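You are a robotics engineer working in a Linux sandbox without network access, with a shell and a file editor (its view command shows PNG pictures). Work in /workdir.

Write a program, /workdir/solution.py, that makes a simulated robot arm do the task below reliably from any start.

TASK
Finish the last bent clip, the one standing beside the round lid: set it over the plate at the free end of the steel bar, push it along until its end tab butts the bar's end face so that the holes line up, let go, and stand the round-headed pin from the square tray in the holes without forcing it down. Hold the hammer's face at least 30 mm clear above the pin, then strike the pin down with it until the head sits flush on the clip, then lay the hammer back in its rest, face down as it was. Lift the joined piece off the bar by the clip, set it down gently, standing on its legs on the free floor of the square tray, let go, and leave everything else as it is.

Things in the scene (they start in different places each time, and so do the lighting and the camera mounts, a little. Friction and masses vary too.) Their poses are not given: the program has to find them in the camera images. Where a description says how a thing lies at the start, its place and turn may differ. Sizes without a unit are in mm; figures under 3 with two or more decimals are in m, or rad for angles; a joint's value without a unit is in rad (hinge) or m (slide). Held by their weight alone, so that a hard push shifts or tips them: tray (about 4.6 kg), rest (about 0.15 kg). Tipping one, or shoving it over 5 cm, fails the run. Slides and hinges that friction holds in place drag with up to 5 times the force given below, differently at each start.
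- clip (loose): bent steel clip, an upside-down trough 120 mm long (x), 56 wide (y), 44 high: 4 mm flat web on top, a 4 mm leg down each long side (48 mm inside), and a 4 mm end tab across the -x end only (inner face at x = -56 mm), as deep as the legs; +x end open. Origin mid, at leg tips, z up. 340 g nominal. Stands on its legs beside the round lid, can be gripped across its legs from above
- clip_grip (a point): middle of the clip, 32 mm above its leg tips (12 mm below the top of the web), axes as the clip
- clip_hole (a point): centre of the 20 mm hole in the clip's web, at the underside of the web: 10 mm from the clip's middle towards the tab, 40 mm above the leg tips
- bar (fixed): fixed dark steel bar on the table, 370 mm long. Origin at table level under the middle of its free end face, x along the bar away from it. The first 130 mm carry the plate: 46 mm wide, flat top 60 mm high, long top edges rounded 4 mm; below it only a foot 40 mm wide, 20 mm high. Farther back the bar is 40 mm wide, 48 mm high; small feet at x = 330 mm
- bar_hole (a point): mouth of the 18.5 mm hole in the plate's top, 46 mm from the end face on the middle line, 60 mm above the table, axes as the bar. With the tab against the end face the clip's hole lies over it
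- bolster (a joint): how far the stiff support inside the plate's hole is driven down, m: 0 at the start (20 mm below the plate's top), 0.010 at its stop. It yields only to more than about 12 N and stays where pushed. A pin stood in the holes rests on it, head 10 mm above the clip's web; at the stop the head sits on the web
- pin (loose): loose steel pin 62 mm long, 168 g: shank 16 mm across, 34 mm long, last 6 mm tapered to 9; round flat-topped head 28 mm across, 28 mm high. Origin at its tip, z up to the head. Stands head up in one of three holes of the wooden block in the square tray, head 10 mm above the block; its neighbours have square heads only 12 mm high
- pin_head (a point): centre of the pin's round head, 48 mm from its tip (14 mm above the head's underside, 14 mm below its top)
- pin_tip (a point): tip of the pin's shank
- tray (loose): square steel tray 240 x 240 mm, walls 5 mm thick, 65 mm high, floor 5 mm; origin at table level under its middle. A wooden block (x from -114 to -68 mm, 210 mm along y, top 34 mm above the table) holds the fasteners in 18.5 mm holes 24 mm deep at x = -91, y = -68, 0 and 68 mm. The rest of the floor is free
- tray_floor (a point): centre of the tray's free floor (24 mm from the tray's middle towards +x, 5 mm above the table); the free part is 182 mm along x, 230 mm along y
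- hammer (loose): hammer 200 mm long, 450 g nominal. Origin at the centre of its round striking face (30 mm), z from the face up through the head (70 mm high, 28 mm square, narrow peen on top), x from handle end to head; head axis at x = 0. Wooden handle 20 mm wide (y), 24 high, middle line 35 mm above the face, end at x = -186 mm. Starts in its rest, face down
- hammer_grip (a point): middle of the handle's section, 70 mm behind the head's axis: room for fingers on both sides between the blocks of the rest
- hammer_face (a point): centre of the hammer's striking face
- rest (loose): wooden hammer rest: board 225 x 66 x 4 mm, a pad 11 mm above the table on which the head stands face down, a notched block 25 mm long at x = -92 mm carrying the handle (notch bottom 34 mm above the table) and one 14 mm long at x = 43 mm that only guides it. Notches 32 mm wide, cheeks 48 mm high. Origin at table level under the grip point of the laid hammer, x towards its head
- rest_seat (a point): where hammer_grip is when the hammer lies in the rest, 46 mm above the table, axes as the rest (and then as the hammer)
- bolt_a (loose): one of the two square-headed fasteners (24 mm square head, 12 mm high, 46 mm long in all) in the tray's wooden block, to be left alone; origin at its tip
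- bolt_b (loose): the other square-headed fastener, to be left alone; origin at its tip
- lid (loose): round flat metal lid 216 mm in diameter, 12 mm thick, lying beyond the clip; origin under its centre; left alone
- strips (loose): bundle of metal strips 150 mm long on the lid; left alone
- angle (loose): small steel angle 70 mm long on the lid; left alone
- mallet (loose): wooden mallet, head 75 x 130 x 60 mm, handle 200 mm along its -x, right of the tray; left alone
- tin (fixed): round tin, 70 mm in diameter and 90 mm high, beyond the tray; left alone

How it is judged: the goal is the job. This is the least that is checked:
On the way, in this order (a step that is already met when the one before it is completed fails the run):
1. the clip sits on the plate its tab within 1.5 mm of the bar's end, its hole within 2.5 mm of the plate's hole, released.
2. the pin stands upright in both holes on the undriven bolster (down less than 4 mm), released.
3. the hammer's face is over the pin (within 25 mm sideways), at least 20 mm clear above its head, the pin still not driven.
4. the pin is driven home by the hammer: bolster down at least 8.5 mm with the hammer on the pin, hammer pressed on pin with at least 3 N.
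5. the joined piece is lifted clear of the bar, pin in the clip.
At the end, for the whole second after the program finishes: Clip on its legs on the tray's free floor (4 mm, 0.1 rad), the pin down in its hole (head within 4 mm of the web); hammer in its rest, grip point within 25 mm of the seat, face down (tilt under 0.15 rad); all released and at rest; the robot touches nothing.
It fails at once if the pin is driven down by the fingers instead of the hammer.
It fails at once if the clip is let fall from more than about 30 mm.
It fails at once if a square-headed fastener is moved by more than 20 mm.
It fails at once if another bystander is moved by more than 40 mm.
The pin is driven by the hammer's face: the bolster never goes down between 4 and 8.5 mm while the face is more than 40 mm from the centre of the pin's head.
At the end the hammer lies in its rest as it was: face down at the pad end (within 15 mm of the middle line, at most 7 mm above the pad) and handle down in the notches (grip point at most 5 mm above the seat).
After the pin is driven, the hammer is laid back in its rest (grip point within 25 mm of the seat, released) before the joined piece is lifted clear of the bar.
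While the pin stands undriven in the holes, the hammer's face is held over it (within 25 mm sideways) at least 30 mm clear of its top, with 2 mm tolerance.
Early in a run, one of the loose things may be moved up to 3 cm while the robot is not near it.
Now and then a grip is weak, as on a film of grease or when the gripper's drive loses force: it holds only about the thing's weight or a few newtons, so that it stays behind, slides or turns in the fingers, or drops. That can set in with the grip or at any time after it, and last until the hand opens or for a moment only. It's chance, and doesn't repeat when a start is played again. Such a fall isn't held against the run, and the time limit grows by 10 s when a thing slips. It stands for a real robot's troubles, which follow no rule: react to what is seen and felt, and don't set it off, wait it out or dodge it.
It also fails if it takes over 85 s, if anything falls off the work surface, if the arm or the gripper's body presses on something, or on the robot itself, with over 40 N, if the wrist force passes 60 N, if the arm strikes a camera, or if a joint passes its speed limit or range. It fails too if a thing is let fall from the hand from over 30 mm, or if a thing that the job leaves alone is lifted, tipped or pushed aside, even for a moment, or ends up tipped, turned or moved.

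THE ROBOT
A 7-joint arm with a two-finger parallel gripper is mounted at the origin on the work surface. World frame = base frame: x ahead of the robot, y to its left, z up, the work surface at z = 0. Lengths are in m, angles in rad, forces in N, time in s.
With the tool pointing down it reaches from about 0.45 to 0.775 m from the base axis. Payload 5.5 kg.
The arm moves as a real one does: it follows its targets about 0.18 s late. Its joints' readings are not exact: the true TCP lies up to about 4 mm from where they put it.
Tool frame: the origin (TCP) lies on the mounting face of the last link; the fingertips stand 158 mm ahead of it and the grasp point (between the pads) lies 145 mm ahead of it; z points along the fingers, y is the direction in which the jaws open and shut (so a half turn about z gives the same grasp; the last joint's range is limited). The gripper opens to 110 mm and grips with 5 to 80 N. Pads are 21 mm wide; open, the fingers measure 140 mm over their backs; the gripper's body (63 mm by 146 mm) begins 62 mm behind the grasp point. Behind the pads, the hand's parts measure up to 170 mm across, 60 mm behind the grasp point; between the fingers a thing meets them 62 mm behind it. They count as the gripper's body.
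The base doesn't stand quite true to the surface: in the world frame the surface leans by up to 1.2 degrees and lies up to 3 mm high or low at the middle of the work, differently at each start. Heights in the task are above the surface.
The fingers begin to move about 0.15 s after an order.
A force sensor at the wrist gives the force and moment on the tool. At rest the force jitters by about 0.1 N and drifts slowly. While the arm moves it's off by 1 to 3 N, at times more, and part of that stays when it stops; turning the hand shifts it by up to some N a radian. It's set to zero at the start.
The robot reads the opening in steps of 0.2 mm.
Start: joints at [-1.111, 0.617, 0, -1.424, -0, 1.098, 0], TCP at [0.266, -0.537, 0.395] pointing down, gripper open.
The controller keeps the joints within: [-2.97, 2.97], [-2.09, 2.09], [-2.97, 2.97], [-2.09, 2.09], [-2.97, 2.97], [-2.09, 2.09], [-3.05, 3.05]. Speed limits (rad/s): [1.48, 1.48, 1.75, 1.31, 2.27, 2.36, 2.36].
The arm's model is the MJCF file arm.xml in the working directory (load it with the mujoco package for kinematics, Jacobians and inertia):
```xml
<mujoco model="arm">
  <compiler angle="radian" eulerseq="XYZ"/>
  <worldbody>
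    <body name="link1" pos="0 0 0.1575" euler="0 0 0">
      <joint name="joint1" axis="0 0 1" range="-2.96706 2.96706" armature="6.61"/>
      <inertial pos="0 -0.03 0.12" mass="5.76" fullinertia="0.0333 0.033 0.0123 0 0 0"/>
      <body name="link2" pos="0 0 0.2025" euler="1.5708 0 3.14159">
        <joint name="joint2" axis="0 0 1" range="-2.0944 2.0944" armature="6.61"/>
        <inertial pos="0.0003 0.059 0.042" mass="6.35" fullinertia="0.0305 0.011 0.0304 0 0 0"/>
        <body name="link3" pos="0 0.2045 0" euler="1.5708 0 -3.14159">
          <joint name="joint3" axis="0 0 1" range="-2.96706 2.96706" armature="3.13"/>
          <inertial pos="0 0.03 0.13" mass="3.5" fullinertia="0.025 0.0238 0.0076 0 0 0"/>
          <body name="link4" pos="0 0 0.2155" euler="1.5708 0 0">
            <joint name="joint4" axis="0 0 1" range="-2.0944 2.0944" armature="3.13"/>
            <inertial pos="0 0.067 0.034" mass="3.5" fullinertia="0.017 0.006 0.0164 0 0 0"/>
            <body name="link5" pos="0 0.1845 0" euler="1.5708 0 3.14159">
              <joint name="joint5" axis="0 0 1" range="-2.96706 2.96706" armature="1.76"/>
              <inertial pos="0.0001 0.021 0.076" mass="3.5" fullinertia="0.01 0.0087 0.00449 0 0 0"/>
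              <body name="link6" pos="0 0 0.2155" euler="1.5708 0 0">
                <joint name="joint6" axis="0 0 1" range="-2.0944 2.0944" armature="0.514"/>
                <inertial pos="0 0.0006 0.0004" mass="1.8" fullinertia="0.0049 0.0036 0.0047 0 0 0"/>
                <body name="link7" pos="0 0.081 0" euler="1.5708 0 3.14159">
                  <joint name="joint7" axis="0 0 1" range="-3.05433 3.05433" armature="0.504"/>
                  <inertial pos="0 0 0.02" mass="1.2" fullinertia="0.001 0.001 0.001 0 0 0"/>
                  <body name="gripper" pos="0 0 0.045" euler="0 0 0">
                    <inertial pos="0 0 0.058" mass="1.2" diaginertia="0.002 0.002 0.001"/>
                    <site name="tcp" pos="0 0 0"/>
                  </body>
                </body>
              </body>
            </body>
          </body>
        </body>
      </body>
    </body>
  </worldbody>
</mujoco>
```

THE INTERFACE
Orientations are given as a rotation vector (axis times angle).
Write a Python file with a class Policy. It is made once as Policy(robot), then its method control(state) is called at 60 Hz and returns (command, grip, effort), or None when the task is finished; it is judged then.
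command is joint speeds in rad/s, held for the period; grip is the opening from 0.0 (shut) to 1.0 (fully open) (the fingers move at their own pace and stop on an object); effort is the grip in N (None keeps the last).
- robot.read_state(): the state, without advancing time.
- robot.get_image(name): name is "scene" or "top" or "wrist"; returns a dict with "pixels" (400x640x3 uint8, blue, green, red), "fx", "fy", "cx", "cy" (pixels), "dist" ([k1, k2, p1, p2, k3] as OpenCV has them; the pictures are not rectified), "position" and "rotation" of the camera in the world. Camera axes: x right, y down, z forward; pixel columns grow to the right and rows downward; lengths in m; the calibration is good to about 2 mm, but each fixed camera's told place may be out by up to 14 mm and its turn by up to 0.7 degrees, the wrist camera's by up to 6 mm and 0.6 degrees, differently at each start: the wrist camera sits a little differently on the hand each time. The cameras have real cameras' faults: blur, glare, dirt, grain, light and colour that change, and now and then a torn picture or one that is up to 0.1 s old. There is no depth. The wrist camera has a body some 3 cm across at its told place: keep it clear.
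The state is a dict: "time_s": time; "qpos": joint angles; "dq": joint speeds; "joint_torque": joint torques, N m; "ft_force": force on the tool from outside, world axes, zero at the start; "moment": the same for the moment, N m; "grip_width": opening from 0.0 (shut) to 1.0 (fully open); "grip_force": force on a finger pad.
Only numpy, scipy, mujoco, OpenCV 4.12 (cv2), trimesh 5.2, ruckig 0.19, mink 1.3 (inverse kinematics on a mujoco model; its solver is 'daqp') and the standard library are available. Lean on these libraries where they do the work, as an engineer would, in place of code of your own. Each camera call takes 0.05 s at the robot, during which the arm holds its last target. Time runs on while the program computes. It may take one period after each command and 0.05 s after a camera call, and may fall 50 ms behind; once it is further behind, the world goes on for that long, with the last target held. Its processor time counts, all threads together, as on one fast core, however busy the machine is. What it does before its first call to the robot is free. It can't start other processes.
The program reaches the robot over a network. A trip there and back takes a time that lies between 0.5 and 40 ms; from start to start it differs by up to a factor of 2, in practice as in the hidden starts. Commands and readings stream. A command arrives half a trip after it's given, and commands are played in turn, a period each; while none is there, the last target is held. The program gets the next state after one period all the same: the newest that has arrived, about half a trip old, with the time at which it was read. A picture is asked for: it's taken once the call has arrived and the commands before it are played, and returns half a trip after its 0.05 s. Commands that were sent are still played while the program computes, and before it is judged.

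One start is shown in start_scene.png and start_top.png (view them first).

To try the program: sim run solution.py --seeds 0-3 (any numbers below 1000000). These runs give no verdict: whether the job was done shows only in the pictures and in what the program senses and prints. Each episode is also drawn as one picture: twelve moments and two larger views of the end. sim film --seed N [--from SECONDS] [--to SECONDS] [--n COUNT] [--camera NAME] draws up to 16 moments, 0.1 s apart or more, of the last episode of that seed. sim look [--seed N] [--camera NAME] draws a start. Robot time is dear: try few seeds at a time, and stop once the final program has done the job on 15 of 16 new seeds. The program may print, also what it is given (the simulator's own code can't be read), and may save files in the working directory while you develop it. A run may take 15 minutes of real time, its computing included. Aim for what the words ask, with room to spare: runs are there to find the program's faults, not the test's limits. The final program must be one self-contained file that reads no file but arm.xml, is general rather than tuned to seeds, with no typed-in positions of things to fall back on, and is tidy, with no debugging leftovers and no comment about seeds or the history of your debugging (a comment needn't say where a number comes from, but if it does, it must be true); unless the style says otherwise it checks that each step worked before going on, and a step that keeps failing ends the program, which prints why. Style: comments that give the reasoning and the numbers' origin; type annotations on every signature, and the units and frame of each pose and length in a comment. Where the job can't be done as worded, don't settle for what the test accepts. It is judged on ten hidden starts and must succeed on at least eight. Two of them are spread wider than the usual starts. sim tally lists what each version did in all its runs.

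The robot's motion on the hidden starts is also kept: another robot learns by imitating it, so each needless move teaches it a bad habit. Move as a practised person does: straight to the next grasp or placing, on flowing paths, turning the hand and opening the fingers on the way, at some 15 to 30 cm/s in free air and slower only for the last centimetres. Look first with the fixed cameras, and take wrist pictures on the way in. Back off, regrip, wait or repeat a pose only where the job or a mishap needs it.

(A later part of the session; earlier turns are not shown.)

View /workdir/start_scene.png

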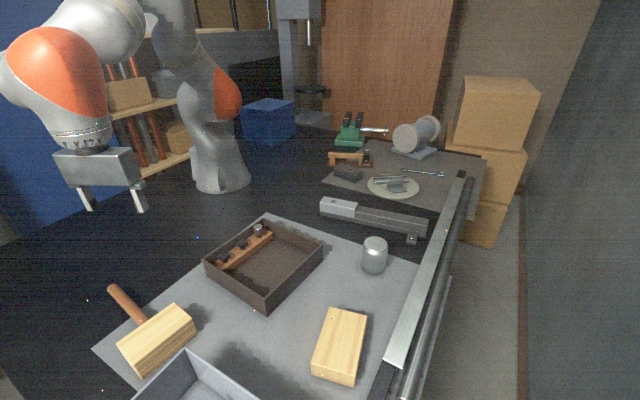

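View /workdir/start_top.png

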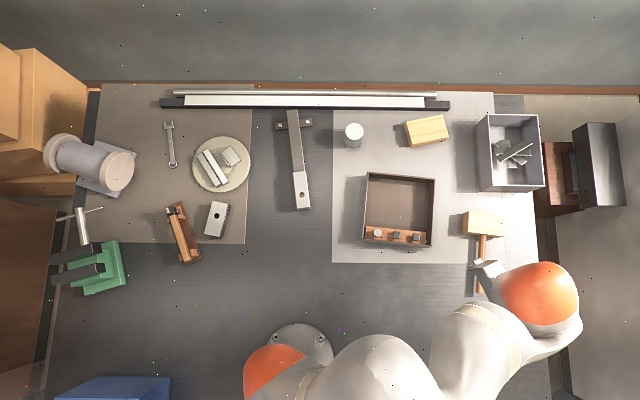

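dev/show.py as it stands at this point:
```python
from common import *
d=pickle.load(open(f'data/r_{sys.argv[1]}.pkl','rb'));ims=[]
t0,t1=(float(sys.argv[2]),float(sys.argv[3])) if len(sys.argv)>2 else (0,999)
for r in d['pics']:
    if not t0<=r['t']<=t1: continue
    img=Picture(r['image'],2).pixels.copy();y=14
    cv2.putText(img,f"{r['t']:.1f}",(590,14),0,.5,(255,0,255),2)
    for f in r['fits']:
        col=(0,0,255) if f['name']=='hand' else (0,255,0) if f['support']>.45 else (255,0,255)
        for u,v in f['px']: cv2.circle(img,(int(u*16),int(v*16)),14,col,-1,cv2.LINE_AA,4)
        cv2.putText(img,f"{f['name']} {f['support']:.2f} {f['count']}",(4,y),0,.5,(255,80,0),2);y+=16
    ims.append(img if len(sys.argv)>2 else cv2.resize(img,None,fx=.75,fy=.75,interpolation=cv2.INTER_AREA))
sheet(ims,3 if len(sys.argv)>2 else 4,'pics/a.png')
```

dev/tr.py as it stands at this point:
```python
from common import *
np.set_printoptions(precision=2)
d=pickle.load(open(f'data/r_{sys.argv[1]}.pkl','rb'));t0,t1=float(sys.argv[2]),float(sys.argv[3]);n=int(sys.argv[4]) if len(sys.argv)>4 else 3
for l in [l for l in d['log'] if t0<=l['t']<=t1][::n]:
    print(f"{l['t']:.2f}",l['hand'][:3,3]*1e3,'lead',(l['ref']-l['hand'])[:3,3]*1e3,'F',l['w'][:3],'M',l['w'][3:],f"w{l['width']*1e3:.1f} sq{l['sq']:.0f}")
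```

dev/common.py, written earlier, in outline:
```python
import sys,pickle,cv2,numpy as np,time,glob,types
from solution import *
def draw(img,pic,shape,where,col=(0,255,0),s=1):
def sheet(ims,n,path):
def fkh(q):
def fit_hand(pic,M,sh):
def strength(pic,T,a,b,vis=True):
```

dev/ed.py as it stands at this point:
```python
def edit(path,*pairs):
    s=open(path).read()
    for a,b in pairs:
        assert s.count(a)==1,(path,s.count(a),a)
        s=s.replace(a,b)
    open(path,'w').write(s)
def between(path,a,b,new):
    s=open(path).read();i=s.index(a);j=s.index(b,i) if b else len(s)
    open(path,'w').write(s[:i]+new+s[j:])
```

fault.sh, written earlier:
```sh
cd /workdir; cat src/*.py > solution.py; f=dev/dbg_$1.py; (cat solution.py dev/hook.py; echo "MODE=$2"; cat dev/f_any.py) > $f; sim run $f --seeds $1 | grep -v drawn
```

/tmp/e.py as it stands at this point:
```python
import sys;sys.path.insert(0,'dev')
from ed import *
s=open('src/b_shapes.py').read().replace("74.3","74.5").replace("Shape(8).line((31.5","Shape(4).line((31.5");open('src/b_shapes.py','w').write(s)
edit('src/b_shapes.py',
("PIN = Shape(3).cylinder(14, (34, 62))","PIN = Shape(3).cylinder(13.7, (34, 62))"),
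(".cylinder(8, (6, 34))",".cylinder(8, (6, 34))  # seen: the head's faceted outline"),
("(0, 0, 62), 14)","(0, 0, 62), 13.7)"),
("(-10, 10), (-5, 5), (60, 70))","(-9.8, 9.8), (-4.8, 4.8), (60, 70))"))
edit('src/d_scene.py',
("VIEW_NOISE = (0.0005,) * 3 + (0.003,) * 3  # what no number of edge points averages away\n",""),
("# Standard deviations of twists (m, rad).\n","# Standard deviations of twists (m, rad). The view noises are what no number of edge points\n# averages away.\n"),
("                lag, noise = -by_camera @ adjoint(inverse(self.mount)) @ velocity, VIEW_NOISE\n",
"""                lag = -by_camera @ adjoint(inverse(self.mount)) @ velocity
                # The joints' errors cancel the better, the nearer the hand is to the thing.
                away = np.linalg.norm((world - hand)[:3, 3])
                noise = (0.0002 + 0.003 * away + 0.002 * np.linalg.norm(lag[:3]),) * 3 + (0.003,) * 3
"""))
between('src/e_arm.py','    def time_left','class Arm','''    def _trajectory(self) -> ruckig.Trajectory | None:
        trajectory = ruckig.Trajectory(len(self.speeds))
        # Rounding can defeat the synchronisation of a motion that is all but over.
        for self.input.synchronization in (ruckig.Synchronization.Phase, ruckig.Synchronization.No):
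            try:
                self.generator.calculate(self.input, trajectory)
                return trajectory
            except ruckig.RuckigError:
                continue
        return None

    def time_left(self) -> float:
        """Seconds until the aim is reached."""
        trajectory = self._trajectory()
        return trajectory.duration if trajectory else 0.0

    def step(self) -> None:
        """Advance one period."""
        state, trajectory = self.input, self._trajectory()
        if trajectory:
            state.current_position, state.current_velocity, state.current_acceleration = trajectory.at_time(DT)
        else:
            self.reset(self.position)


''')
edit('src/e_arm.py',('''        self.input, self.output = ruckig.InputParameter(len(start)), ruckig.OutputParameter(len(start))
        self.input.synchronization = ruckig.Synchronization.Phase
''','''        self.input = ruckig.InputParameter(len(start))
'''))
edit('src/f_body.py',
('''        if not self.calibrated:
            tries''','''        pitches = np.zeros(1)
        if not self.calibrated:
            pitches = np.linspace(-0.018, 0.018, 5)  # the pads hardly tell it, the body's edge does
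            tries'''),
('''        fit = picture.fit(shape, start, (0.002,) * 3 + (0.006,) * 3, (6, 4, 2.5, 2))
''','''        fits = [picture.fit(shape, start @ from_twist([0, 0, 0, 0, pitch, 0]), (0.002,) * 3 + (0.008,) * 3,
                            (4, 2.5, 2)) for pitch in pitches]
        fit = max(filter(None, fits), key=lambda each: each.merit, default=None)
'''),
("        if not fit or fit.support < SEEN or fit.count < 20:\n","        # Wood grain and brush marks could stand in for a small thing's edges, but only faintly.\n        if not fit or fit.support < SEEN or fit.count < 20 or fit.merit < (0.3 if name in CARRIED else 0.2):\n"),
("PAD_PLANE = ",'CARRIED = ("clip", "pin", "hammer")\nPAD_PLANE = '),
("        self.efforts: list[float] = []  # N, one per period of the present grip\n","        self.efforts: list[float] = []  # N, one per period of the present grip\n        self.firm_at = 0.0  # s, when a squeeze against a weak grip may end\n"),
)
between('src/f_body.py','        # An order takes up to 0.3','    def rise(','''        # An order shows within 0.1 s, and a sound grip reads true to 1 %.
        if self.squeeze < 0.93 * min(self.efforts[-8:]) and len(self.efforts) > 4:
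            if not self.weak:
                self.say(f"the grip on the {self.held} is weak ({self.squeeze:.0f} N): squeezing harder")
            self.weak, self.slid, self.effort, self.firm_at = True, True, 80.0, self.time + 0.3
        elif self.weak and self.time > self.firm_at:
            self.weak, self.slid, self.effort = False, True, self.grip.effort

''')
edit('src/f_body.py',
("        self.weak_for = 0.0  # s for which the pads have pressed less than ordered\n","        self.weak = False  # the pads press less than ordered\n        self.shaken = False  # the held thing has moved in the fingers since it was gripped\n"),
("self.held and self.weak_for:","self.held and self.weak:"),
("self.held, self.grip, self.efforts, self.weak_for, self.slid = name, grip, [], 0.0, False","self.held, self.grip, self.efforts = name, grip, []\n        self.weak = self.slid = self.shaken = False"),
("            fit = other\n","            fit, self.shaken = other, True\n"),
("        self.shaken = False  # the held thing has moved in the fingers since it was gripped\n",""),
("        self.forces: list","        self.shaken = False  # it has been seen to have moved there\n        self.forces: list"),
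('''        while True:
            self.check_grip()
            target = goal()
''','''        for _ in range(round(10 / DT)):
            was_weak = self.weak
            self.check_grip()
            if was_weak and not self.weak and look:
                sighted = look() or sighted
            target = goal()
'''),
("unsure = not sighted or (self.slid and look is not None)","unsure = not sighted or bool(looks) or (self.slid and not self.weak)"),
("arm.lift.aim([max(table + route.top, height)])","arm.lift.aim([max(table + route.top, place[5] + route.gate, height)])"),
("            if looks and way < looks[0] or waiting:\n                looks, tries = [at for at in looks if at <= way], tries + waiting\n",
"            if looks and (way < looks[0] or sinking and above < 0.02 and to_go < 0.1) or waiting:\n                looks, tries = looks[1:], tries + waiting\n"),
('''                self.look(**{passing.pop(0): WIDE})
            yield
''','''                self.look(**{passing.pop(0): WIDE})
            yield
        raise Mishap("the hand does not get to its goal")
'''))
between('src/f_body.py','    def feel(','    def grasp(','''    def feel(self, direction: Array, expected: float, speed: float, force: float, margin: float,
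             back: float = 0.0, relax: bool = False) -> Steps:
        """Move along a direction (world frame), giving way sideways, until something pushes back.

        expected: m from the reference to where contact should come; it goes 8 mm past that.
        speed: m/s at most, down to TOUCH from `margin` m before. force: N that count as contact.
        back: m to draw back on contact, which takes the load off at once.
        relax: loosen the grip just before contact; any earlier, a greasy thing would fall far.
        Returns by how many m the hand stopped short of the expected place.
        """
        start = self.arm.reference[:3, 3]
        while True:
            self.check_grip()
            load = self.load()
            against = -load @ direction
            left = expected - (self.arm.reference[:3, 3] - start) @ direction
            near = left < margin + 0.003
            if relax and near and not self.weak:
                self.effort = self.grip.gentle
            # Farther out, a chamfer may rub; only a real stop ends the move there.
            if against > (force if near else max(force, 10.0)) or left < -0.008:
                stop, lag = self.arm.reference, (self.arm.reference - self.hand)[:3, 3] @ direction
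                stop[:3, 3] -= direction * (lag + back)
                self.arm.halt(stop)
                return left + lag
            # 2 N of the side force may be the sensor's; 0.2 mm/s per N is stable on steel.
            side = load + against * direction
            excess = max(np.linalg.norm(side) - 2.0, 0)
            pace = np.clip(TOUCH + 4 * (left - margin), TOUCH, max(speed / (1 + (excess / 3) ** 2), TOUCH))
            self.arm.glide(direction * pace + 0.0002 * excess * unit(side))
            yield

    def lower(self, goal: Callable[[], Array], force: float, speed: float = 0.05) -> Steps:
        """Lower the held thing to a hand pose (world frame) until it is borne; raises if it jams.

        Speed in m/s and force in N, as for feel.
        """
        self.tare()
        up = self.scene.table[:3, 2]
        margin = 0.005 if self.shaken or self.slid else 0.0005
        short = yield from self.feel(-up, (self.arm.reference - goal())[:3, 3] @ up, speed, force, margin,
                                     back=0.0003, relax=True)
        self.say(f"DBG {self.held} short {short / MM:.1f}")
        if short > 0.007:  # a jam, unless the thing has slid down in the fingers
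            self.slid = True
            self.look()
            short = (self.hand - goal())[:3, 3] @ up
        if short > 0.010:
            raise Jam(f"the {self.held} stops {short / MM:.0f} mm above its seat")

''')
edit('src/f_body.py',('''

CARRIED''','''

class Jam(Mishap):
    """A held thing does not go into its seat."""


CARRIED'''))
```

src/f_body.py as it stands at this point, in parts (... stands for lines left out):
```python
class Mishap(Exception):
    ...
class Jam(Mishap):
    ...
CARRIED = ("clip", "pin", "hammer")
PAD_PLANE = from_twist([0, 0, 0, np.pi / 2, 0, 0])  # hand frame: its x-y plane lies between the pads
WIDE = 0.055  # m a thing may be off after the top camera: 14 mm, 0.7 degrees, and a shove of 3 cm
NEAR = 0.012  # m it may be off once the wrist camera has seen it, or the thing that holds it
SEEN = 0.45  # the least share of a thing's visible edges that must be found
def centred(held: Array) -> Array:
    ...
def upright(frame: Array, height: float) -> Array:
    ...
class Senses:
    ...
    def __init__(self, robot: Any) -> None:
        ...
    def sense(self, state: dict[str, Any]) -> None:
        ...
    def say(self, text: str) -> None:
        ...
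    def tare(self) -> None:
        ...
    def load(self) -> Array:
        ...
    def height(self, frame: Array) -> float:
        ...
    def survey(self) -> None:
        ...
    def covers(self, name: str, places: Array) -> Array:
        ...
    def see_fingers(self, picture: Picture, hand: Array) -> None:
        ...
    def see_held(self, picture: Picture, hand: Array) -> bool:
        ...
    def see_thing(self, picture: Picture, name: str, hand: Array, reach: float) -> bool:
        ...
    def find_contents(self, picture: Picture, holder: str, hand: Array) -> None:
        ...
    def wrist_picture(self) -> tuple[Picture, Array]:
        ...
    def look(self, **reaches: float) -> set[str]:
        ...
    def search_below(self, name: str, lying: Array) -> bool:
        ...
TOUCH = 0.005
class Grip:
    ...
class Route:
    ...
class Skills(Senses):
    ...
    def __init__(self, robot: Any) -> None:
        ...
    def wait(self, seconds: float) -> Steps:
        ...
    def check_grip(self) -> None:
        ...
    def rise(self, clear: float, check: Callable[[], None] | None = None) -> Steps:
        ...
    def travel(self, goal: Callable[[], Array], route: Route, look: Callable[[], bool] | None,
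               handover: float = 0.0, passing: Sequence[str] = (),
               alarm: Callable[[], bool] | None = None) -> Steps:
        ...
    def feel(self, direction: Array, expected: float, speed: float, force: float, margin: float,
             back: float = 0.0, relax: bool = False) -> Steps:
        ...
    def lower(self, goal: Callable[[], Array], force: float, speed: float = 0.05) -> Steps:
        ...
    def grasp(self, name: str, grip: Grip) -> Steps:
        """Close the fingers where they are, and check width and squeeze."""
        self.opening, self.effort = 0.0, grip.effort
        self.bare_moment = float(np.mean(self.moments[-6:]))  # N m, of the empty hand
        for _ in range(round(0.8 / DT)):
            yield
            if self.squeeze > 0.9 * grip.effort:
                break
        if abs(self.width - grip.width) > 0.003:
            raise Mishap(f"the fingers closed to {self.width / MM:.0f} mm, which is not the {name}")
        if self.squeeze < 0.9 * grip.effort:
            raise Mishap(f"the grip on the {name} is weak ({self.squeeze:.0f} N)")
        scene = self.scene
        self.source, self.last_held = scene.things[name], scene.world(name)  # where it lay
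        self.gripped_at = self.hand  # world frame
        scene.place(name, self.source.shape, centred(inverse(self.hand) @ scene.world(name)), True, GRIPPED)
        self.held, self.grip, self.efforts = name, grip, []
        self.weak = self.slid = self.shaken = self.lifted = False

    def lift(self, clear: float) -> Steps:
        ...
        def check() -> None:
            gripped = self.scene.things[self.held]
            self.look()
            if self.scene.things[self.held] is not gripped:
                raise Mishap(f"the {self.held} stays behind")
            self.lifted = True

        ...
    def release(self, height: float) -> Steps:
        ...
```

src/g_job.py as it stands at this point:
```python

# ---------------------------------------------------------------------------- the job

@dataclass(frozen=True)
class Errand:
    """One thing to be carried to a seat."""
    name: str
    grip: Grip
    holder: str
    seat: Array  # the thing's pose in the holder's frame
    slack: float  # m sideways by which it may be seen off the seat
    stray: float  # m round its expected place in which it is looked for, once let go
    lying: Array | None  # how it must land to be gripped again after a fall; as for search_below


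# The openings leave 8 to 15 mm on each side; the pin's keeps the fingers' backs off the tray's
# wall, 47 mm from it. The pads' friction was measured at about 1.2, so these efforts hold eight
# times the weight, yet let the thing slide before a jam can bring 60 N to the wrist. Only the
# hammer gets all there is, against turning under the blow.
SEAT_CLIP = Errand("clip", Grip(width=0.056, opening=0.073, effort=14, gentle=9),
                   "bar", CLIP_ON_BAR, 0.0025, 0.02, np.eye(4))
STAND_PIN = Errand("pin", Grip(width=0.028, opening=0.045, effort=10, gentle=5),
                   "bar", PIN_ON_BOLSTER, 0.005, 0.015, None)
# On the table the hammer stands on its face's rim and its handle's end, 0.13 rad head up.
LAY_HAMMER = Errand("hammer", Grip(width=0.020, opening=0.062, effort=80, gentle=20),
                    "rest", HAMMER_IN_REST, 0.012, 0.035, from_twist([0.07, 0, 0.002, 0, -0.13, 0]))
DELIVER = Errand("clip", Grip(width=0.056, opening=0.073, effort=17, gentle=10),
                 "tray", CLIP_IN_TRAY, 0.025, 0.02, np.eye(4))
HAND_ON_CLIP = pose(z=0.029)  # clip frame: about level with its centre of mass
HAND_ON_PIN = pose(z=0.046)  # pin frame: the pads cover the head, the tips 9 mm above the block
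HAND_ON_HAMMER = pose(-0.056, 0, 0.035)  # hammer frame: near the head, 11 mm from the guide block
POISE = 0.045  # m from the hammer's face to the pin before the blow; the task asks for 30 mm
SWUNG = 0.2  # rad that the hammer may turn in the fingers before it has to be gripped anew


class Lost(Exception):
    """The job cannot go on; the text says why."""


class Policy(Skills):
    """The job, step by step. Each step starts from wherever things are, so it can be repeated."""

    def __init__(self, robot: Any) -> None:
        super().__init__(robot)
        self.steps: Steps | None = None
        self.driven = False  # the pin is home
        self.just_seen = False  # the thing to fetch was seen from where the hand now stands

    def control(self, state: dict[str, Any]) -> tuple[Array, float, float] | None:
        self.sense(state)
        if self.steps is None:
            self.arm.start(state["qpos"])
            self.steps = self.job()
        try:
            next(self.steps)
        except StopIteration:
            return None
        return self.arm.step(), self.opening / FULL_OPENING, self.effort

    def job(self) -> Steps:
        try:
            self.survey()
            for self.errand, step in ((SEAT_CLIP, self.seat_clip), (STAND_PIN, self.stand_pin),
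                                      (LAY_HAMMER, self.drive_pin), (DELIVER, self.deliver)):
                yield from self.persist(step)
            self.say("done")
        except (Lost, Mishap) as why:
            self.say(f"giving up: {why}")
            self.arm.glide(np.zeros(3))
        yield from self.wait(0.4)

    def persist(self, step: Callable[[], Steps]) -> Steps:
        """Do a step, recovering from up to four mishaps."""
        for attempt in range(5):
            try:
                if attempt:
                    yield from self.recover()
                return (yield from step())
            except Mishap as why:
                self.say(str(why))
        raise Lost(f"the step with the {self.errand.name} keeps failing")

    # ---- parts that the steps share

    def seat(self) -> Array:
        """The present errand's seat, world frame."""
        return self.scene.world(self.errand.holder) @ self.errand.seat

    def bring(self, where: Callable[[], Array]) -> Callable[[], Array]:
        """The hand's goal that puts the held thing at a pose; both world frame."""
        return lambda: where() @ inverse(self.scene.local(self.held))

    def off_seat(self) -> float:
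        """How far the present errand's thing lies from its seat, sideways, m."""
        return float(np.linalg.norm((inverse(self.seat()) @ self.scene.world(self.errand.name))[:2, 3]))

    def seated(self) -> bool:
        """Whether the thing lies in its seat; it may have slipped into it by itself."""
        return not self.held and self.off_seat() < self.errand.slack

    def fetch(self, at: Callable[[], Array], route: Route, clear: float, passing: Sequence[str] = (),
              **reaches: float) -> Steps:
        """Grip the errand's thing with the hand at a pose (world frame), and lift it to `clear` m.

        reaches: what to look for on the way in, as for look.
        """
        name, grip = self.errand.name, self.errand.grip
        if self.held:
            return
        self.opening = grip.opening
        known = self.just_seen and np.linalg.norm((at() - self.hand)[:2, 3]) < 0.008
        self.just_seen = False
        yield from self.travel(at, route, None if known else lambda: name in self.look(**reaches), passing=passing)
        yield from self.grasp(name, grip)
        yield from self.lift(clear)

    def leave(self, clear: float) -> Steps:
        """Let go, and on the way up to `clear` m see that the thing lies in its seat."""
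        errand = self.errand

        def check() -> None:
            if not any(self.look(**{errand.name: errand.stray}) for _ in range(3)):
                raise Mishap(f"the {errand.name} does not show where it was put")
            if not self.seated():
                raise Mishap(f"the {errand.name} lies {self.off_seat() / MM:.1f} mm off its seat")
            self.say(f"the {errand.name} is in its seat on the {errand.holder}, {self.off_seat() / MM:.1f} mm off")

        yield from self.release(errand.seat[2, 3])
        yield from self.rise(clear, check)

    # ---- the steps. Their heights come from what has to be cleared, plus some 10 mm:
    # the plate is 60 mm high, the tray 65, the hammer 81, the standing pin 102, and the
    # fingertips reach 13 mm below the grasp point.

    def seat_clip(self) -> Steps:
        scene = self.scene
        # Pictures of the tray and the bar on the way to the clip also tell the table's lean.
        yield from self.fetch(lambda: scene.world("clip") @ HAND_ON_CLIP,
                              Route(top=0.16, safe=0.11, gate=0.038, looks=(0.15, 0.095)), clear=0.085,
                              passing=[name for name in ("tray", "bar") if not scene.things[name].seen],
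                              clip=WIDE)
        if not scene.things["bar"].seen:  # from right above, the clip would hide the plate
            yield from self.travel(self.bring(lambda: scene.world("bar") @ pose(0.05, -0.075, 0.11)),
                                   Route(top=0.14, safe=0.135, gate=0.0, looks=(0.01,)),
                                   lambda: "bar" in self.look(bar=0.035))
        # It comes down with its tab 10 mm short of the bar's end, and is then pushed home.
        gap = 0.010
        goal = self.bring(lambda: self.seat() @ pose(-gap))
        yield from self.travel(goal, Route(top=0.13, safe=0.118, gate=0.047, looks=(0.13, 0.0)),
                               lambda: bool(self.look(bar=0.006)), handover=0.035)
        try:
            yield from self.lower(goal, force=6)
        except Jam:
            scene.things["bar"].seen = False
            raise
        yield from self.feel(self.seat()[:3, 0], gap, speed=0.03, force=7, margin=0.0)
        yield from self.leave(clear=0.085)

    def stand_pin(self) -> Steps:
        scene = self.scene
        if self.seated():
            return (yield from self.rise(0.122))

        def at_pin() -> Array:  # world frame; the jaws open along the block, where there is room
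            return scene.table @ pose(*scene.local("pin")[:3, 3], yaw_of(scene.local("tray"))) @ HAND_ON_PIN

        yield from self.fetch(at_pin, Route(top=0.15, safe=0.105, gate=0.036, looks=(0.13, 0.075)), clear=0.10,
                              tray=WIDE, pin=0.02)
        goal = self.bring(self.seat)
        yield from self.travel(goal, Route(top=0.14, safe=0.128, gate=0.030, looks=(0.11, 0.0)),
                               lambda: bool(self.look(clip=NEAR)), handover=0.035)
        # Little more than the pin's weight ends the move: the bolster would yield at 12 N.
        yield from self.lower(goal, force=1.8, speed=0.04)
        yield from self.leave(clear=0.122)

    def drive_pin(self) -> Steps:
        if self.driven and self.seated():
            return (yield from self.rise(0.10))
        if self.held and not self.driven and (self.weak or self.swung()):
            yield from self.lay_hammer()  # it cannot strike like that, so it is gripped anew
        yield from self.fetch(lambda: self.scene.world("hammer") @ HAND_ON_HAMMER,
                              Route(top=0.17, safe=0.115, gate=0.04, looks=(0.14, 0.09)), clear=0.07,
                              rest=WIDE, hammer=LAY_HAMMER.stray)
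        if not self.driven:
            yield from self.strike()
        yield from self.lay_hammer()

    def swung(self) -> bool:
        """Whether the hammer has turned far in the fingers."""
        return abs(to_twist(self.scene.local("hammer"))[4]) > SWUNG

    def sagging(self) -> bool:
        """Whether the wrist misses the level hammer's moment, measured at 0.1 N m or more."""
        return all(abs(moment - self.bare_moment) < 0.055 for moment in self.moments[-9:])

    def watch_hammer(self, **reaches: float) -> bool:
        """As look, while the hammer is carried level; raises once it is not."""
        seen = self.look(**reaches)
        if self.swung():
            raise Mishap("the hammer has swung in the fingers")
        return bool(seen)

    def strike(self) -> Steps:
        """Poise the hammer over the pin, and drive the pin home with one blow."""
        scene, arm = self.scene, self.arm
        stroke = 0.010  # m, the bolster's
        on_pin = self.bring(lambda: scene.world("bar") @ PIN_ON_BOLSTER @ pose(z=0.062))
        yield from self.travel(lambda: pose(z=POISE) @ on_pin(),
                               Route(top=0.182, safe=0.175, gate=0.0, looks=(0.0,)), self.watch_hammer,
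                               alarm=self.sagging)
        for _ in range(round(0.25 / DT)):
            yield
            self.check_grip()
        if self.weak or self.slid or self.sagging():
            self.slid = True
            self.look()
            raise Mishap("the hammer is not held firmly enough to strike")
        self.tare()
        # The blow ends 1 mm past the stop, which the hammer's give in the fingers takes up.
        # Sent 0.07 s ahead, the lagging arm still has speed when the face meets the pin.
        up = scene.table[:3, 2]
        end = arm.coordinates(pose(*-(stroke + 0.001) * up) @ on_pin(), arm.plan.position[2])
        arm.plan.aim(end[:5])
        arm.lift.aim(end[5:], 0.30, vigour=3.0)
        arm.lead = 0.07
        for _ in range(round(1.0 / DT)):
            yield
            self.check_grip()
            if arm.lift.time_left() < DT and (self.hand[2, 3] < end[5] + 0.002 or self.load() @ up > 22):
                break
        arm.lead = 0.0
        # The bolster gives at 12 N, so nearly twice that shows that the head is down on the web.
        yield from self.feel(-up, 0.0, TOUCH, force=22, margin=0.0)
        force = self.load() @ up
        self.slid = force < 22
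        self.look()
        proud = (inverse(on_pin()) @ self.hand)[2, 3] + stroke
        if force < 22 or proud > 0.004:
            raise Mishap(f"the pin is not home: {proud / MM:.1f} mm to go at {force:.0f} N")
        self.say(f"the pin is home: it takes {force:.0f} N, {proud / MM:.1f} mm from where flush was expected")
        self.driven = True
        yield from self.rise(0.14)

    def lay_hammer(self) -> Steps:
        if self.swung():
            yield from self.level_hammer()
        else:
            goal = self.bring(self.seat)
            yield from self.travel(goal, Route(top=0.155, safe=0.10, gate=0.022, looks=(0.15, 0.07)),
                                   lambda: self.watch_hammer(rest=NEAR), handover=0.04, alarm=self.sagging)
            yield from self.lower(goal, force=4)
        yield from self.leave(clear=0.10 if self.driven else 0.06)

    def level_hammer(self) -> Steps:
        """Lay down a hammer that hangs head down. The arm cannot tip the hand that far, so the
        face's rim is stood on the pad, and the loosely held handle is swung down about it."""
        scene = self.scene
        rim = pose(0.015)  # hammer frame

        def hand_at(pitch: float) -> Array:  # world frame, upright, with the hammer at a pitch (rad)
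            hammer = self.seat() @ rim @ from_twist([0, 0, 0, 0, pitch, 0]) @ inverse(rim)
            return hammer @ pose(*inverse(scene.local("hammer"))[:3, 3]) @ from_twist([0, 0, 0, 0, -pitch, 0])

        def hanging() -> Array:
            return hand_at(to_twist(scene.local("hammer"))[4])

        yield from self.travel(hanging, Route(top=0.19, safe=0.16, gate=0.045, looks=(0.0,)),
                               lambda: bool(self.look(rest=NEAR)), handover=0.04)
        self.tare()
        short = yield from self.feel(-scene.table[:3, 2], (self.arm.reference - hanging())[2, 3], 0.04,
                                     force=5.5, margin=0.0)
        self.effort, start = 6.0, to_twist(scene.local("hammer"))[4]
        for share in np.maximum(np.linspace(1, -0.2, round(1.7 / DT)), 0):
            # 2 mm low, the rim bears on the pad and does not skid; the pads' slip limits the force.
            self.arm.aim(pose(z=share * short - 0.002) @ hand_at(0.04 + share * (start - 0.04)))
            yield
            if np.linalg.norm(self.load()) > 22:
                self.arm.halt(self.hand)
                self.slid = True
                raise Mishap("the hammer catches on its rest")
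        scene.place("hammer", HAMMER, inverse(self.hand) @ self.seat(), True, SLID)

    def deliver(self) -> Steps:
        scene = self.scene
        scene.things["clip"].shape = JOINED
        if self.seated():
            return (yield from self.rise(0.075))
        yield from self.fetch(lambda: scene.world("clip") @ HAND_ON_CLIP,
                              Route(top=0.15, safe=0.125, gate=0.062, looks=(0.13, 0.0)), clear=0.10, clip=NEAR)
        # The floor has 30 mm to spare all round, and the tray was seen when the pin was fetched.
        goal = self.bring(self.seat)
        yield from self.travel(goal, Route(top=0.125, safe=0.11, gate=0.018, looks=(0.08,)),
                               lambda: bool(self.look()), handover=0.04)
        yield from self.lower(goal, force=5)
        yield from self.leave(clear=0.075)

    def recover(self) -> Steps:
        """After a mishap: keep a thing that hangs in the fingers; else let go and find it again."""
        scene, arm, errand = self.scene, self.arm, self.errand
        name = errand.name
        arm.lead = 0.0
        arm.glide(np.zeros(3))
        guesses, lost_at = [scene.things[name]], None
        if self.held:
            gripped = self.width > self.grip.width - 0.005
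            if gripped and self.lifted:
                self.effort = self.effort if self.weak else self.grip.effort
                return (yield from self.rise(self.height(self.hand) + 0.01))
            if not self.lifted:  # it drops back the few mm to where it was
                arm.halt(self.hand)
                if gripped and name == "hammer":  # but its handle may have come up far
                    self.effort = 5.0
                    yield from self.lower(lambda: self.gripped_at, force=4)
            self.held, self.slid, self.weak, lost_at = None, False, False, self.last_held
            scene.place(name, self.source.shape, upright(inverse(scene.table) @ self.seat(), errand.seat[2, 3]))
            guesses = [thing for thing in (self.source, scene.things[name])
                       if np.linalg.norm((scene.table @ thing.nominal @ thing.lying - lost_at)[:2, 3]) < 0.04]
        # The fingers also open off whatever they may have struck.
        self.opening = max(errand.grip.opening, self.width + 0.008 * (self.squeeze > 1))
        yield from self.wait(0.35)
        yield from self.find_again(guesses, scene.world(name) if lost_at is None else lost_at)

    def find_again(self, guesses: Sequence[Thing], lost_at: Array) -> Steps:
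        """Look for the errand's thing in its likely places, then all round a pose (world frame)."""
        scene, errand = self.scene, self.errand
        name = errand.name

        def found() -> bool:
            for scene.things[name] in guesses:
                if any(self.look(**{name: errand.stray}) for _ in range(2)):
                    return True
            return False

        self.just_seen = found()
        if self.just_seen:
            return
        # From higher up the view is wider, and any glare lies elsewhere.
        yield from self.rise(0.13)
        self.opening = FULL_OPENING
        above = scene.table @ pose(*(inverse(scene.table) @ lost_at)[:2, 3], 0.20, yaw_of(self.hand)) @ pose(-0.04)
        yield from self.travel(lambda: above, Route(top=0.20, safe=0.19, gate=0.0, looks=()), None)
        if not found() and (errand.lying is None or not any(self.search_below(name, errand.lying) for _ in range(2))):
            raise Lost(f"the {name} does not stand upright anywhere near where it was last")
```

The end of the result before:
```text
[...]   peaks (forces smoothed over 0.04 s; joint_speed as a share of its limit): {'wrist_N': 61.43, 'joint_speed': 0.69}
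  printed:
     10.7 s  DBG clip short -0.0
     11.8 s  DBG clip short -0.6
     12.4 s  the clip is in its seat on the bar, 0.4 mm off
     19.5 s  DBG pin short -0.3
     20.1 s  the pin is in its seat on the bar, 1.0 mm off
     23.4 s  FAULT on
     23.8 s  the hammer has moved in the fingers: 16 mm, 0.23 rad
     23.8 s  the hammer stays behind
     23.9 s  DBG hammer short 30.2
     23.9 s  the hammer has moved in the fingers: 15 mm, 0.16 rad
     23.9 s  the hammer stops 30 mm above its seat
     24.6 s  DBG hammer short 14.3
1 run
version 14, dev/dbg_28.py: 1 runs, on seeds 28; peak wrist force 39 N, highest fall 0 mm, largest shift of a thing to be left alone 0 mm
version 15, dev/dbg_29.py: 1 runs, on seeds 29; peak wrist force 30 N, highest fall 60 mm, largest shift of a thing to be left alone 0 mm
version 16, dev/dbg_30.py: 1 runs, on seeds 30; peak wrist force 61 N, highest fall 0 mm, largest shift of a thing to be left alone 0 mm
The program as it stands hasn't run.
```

```bash
cd /workdir && sim film --seed 30 --from 23.1 --to 24.7 --n 16 --camera wrist; python dev/show.py 30 26 40; python dev/tr.py 30 30.8 33.3 4 | cut -c1-135; python - <<'E'
import sys; sys.path.insert(0,'dev')
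from common import *
d=pickle.load(open('data/r_30.pkl','rb')); print(to_twist(d['table']@d['things']['rest'])*1e3)
E
```

View /workdir/pics/a.png

```text
picture: /workdir/pics/part_3_30.png
30.81 [476.7  450.4   83.77] lead [ 0.12  0.12 -0.99] F [-0.18  0.74 -4.74] M [-0.03 -0.02 -0.02] w19.9 sq80
30.88 [476.7  450.4   83.32] lead [ 0.13  0.13 -0.88] F [-0.2   0.84 -4.89] M [-0.03 -0.02 -0.02] w19.9 sq80
30.94 [476.7  450.4   82.94] lead [ 0.12  0.12 -0.83] F [ 0.01  0.85 -5.17] M [-0.03 -0.03 -0.01] w19.9 sq80
31.01 [476.71 450.41  82.59] lead [ 0.11  0.12 -0.81] F [ 0.14  0.76 -5.09] M [-0.02 -0.02 -0.02] w19.9 sq80
31.07 [476.71 450.41  82.24] lead [ 0.12  0.12 -0.8 ] F [ 0.03  0.76 -5.09] M [-0.02 -0.02 -0.01] w19.9 sq80
31.14 [476.7  450.41  81.9 ] lead [ 0.12  0.12 -0.79] F [-0.06  0.7  -4.85] M [-0.03 -0.03 -0.02] w19.9 sq80
31.21 [476.71 450.41  81.57] lead [ 0.12  0.12 -0.79] F [-0.04  0.55 -5.04] M [-0.03 -0.02 -0.01] w19.9 sq80
31.27 [476.71 450.41  81.23] lead [ 0.12  0.12 -0.79] F [ 0.37  0.69 -4.86] M [-0.02 -0.02 -0.02] w19.9 sq80
31.34 [476.71 450.4   80.9 ] lead [ 0.12  0.12 -0.78] F [ 0.12  0.77 -4.42] M [-0.03 -0.02 -0.02] w19.9 sq80
31.41 [476.73 450.44  80.61] lead [ 0.09  0.09 -0.83] F [ 0.01  0.48 -2.51] M [-0.07  0.01 -0.01] w19.9 sq80
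31.48 [476.78 450.47  80.37] lead [0.02 0.03 0.02] F [-0.16  0.33  0.66] M [-0.15  0.08 -0.01] w19.9 sq6
31.54 [476.87 450.52  80.21] lead [-0.9  -0.36 -0.48] F [0.58 0.37 1.96] M [-0.12 -0.04 -0.01] w19.9 sq6
31.61 [476.83 450.49  80.21] lead [-2.92 -1.28 -1.14] F [0.98 0.54 2.31] M [-0.09 -0.1  -0.01] w19.9 sq6
31.68 [476.51 450.37  80.1 ] lead [-5.49 -2.53 -0.38] F [3.23 1.42 5.54] M [ 0.11 -0.54 -0.02] w19.9 sq6
31.74 [475.4  449.91  79.92] lead [-7.77 -3.64  1.09] F [4.07 1.78 7.94] M [ 0.26 -0.67 -0.02] w19.9 sq6
31.81 [473.33 448.96  80.03] lead [-9.35 -4.3   1.83] F [2.81 1.47 1.94] M [ 0.17 -0.37 -0.02] w19.9 sq6
31.88 [470.41 447.55  80.38] lead [-10.16  -4.48   1.61] F [ 0.16  1.08 -3.82] M [ 0.01 -0.1  -0.02] w19.9 sq6
31.94 [467.08 446.02  80.87] lead [-10.58  -4.49   0.99] F [ 0.24  0.38 -4.61] M [-0.03 -0.03 -0.02] w19.9 sq6
32.01 [463.61 444.5   81.29] lead [-10.83  -4.46   0.29] F [ 0.06  0.37 -4.34] M [-0.03 -0.03 -0.02] w19.9 sq6
32.08 [460.01 442.99  81.47] lead [-10.9   -4.41  -0.35] F [-0.12  0.95 -4.8 ] M [-0.03 -0.02 -0.02] w19.9 sq6
32.14 [456.36 441.48  81.42] lead [-10.87  -4.33  -0.93] F [-0.38  0.86 -4.47] M [-0.03 -0.02 -0.02] w19.9 sq6
32.21 [452.69 440.    81.17] lead [-10.8   -4.26  -1.49] F [ 0.36  0.65 -4.44] M [-0.02 -0.02 -0.02] w19.9 sq6
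32.27 [449.08 438.57  80.74] lead [-10.73  -4.22  -2.06] F [-0.18  1.68 -4.41] M [ 0.01 -0.11 -0.02] w19.9 sq6
32.34 [445.51 437.16  80.15] lead [-10.64  -4.18  -2.65] F [ 0.62  1.32 -0.01] M [ 0.03 -0.2  -0.02] w19.9 sq6
32.41 [442.2  435.94  79.61] lead [-10.76  -4.3   -3.46] F [2.96 1.99 7.73] M [ 0.19 -0.56 -0.02] w19.9 sq6
32.48 [438.89 434.73  78.87] lead [-10.82  -4.4   -4.25] F [ 4.03  2.56 11.89] M [ 0.23 -0.66 -0.01] w19.9 sq6
32.54 [435.53 433.45  77.84] lead [-10.74  -4.4   -4.91] F [ 4.07  2.83 12.31] M [ 0.22 -0.62 -0.02] w19.9 sq6
32.61 [432.12 432.13  76.51] lead [-10.52  -4.3   -5.45] F [ 3.9   2.49 11.42] M [ 0.21 -0.62 -0.01] w19.9 sq6
32.67 [428.77 430.82  74.97] lead [-10.26  -4.19  -5.95] F [ 4.47  2.97 11.54] M [ 0.22 -0.63 -0.02] w19.9 sq6
32.74 [425.51 429.56  73.27] lead [-9.97 -4.07 -6.45] F [ 4.19  2.25 11.43] M [ 0.23 -0.64 -0.02] w19.9 sq6
32.81 [422.33 428.32  71.39] lead [-9.65 -3.92 -6.92] F [ 3.9   2.33 11.78] M [ 0.23 -0.65 -0.02] w19.9 sq6
32.88 [419.25 427.13  69.35] lead [-9.28 -3.77 -7.37] F [ 3.3   1.59 12.22] M [ 0.23 -0.67 -0.02] w19.9 sq6
32.94 [416.9  426.42  67.69] lead [1.61 0.44 1.41] F [11.67  3.53 44.56] M [ 0.45 -2.07 -0.01] w19.9 sq80
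33.01 [416.56 426.34  67.7 ] lead [1.95 0.51 3.34] F [ 5.87  3.1  22.94] M [ 0.46 -1.05 -0.02] w19.9 sq80
33.08 [417.11 426.51  68.32] lead [1.4  0.35 7.76] F [1.48 2.78 6.86] M [ 0.37 -0.11 -0.02] w19.9 sq80
33.14 [417.46 426.47  69.62] lead [ 1.08  0.4  14.17] F [-0.14  0.48 -6.53] M [-0.05  0.03 -0.01] w19.9 sq80
33.21 [417.79 426.43  72.8 ] lead [ 1.64  0.83 21.3 ] F [ 0.48  0.46 -6.46] M [-0.04 -0.01 -0.02] w19.9 sq80
33.27 [418.13 426.56  78.33] lead [ 4.75  2.04 28.37] F [-1.    0.02 -6.05] M [-0.04  0.01 -0.01] w19.9 sq80
[379.3323 411.7536   2.1222   1.4512  -1.3325 378.6104]
```

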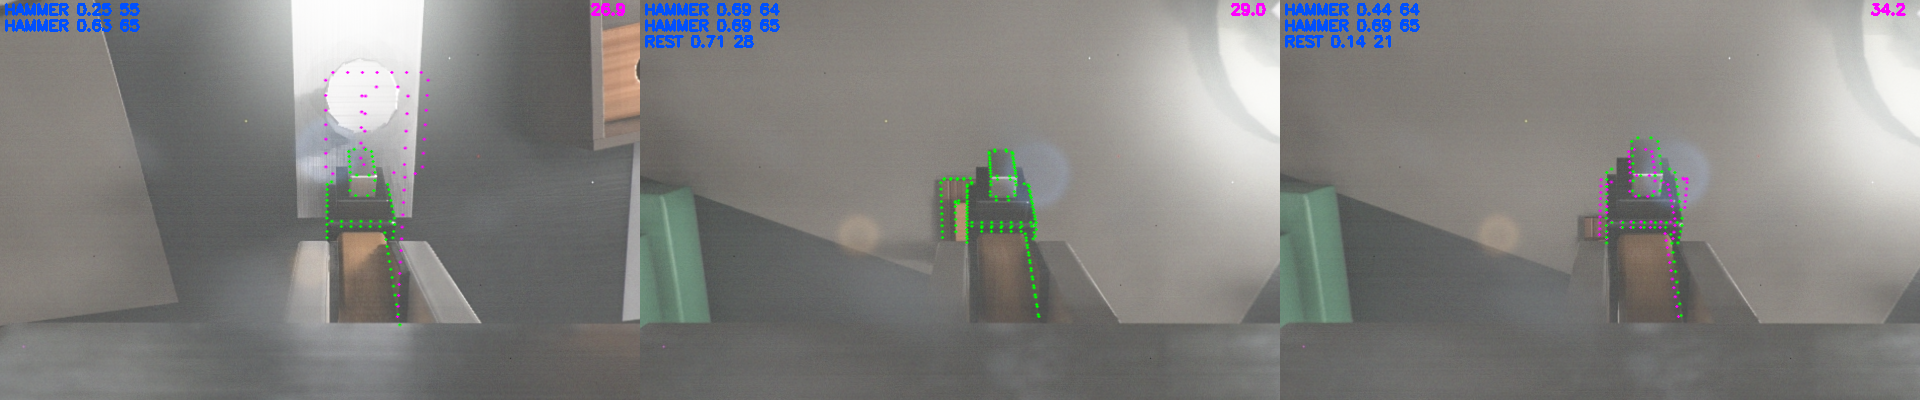

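View /workdir/pics/part_3_30.png

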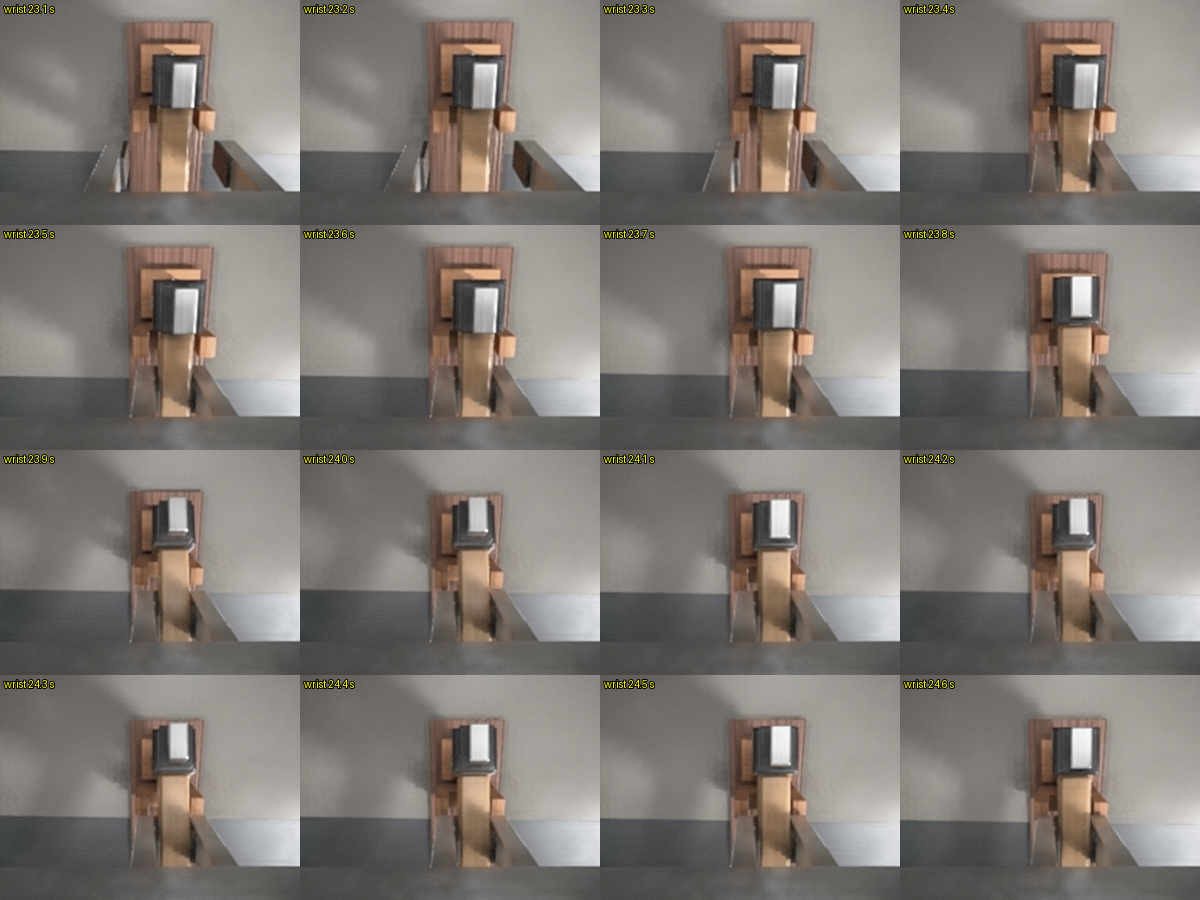

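```bash
cd /workdir && python - <<'E'
import sys; sys.path.insert(0,'dev')
from ed import *
edit('src/f_body.py',
("""        self.gripped_at = self.hand  # world frame
""",""),
("""            gripped = self.scene.things[self.held]
            self.look()
            if self.scene.things[self.held] is not gripped:
""","""            gripped = self.scene.local(self.held)
            self.look()
            if (gripped - self.scene.local(self.held))[2, 3] > 0.006:
"""))
edit('src/g_job.py',
("""            if not self.lifted:  # it drops back the few mm to where it was
                arm.halt(self.hand)
                if gripped and name == "hammer":  # but its handle may have come up far
                    self.effort = 5.0
                    yield from self.lower(lambda: self.gripped_at, force=4)
""","""            if not self.lifted:  # it drops back the little way to where it was
                arm.halt(self.hand)
"""),
("""            gripped = self.width > self.grip.width - 0.005
            if gripped and self.lifted:
""","""            if self.lifted and self.width > self.grip.width - 0.005:
"""),
("""        yield from self.find_again(guesses, scene.world(name) if lost_at is None else lost_at)
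""","""        yield from self.find_again(guesses, scene.world(name) if lost_at is None else lost_at)
        if name == "hammer":  # it may have dragged its light rest along
            scene.things["rest"].seen = self.just_seen = False
"""),
("""        yield from self.travel(at, route, None if known else lambda: name in self.look(**reaches), passing=passing)
""","""
        def look() -> bool:
            return name in self.look(**reaches) and all(self.scene.things[each].seen for each in reaches)

        yield from self.travel(at, route, None if known else look, passing=passing)
"""),
("""            if not any(self.look(**{errand.name: errand.stray}) for _ in range(3)):
""","""            holder = {} if self.scene.things[errand.holder].seen else {errand.holder: 0.025}
            if not any(errand.name in self.look(**holder, **{errand.name: errand.stray}) for _ in range(3)):
"""))
between('src/g_job.py','    def level_hammer(self)','    def deliver(','''    def level_hammer(self) -> Steps:
        """Lay down a hammer that hangs head down, by up to 1.2 rad, where its handle meets the
        gripper's body. The hand tips back to make up for some of that, stands the face's rim on
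        the pad, and swings the loosely held handle down about the rim."""
        scene = self.scene
        rim = pose(0.015)  # hammer frame
        # The wrist, 0.27 m behind the grasp point, cannot come nearer the base than 0.43 m.
        most = np.clip((np.hypot(*self.seat()[:2, 3]) - 0.43) / 0.27, 0.0, 0.45)  # rad

        def hand_at(share: float) -> Array:  # world frame; share 1: as the hammer hangs, 0: level
            held = scene.local("hammer")
            swing = to_twist(held)[4]
            pitch = share * (swing - np.clip(swing, -0.3, most))
            hammer = self.seat() @ rim @ from_twist([0, 0, 0, 0, pitch, 0]) @ inverse(rim)
            return hammer @ pose(*inverse(held)[:3, 3]) @ from_twist([0, 0, 0, 0, -share * swing, 0])

        yield from self.travel(lambda: hand_at(1), Route(top=0.19, safe=0.16, gate=0.045, looks=(0.0,)),
                               lambda: bool(self.look(rest=NEAR)), handover=0.04)
        self.tare()
        short = yield from self.feel(-scene.table[:3, 2], (self.arm.reference - hand_at(1))[2, 3], 0.04,
                                     force=5.5, margin=0.0)
        self.effort = 6.0
        for share in np.linspace(1, 0, round(1.2 / DT)):
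            # 2 mm low, the rim bears on the pad; the fingertips must stay above the 48 mm cheeks.
            hand = pose(z=share * short - 0.002) @ hand_at(share)
            if self.height(hand) < 0.064 or np.linalg.norm(self.load()) > 22:
                break
            self.arm.aim(hand)
            yield
        yield from self.wait(0.3)
        scene.place("hammer", HAMMER, inverse(self.hand) @ self.seat(), True, SLID)
        scene.things["rest"].seen = False  # it may have been dragged

''')
E
bash dev/fault.sh 28 "('grease','hammer','s.arm.lead>0',99)"; bash dev/fault.sh 30 "('grease','hammer','True',99)";bash dev/fault.sh 31 "('grease','hammer','s.driven and s.height(s.hand)>.15',0.25)"; sim tally | tail -4
```

```text
seed 28: ran (51.59 s, 0.78 s of it while the program computed)
  peaks (forces smoothed over 0.04 s; joint_speed as a share of its limit): {'wrist_N': 27.56, 'joint_speed': 0.78}
  printed:
     10.7 s  DBG clip short 0.3
     11.7 s  DBG clip short -0.2
     12.3 s  the clip is in its seat on the bar, 0.3 mm off
     18.0 s  DBG pin short -0.3
     18.6 s  the pin is in its seat on the bar, 0.5 mm off
     25.2 s  FAULT on
     27.4 s  DBG hammer short -7.0
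     27.4 s  the hammer has moved in the fingers: 17 mm, 0.03 rad
     27.4 s  the pin is not home: -16.5 mm to go at 16 N
     27.8 s  the hammer has moved in the fingers: 37 mm, 0.66 rad
     27.8 s  the hammer has swung in the fingers
     31.3 s  DBG hammer short 8.9
     32.3 s  the hammer lies 17.3 mm off its seat
     38.5 s  DBG hammer short 0.3
     38.5 s  the pin is home: it takes 23 N, -0.7 mm from where flush was expected
     42.2 s  DBG hammer short -0.7
     42.8 s  the hammer is in its seat on the rest, 0.0 mm off
     49.2 s  DBG clip short 1.1
     49.8 s  the clip is in its seat on the tray, 0.2 mm off
     49.8 s  done
    mount [  3.6   0.5  -1.7 -14.1   1.1   0.3] table [ 1.4  1.3 -3. ]
    LOG 32
1 run
seed 30: ran (42.53 s, 0.61 s of it while the program computed)
  peaks (forces smoothed over 0.04 s; joint_speed as a share of its limit): {'wrist_N': 27.16, 'joint_speed': 0.69}
  printed:
     10.6 s  DBG clip short -0.1
     11.7 s  DBG clip short -0.6
     12.3 s  the clip is in its seat on the bar, 0.4 mm off
     19.4 s  DBG pin short -0.5
     20.0 s  the pin is in its seat on the bar, 1.0 mm off
     23.3 s  FAULT on
     23.7 s  the hammer has moved in the fingers: 16 mm, 0.23 rad
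     23.7 s  the hammer stays behind
     29.4 s  DBG hammer short 0.7
     29.4 s  the pin is home: it takes 23 N, -0.3 mm from where flush was expected
     32.7 s  DBG hammer short 0.7
     33.3 s  the hammer is in its seat on the rest, 0.4 mm off
     40.1 s  DBG clip short 0.8
     40.7 s  the clip is in its seat on the tray, 0.5 mm off
     40.8 s  done
    mount [ 0.3 -4.2 -4.  -7.1  4.8  3.4] table [ -1.3  -8.1 -15.7]
    LOG 33
1 run
seed 31: stopped at 6.46 s: the force at the wrist passed 60 N (6.46 s, 0.43 s of it while the program computed)
  peaks (forces smoothed over 0.04 s; joint_speed as a share of its limit): {'wrist_N': 79.2, 'joint_speed': 0.33}
  printed:
      6.2 s  the clip has moved in the fingers: 15 mm, -0.00 rad
      6.2 s  the clip stays behind
1 run
version 17, dev/dbg_28.py: 1 runs, on seeds 28; peak wrist force 28 N, highest fall 4 mm, largest shift of a thing to be left alone 0 mm
version 18, dev/dbg_30.py: 1 runs, on seeds 30; peak wrist force 27 N, highest fall 1 mm, largest shift of a thing to be left alone 0 mm
version 19, dev/dbg_31.py: 1 runs, on seeds 31; peak wrist force 79 N, highest fall 0 mm, largest shift of a thing to be left alone 0 mm
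The program as it stands hasn't run.
```

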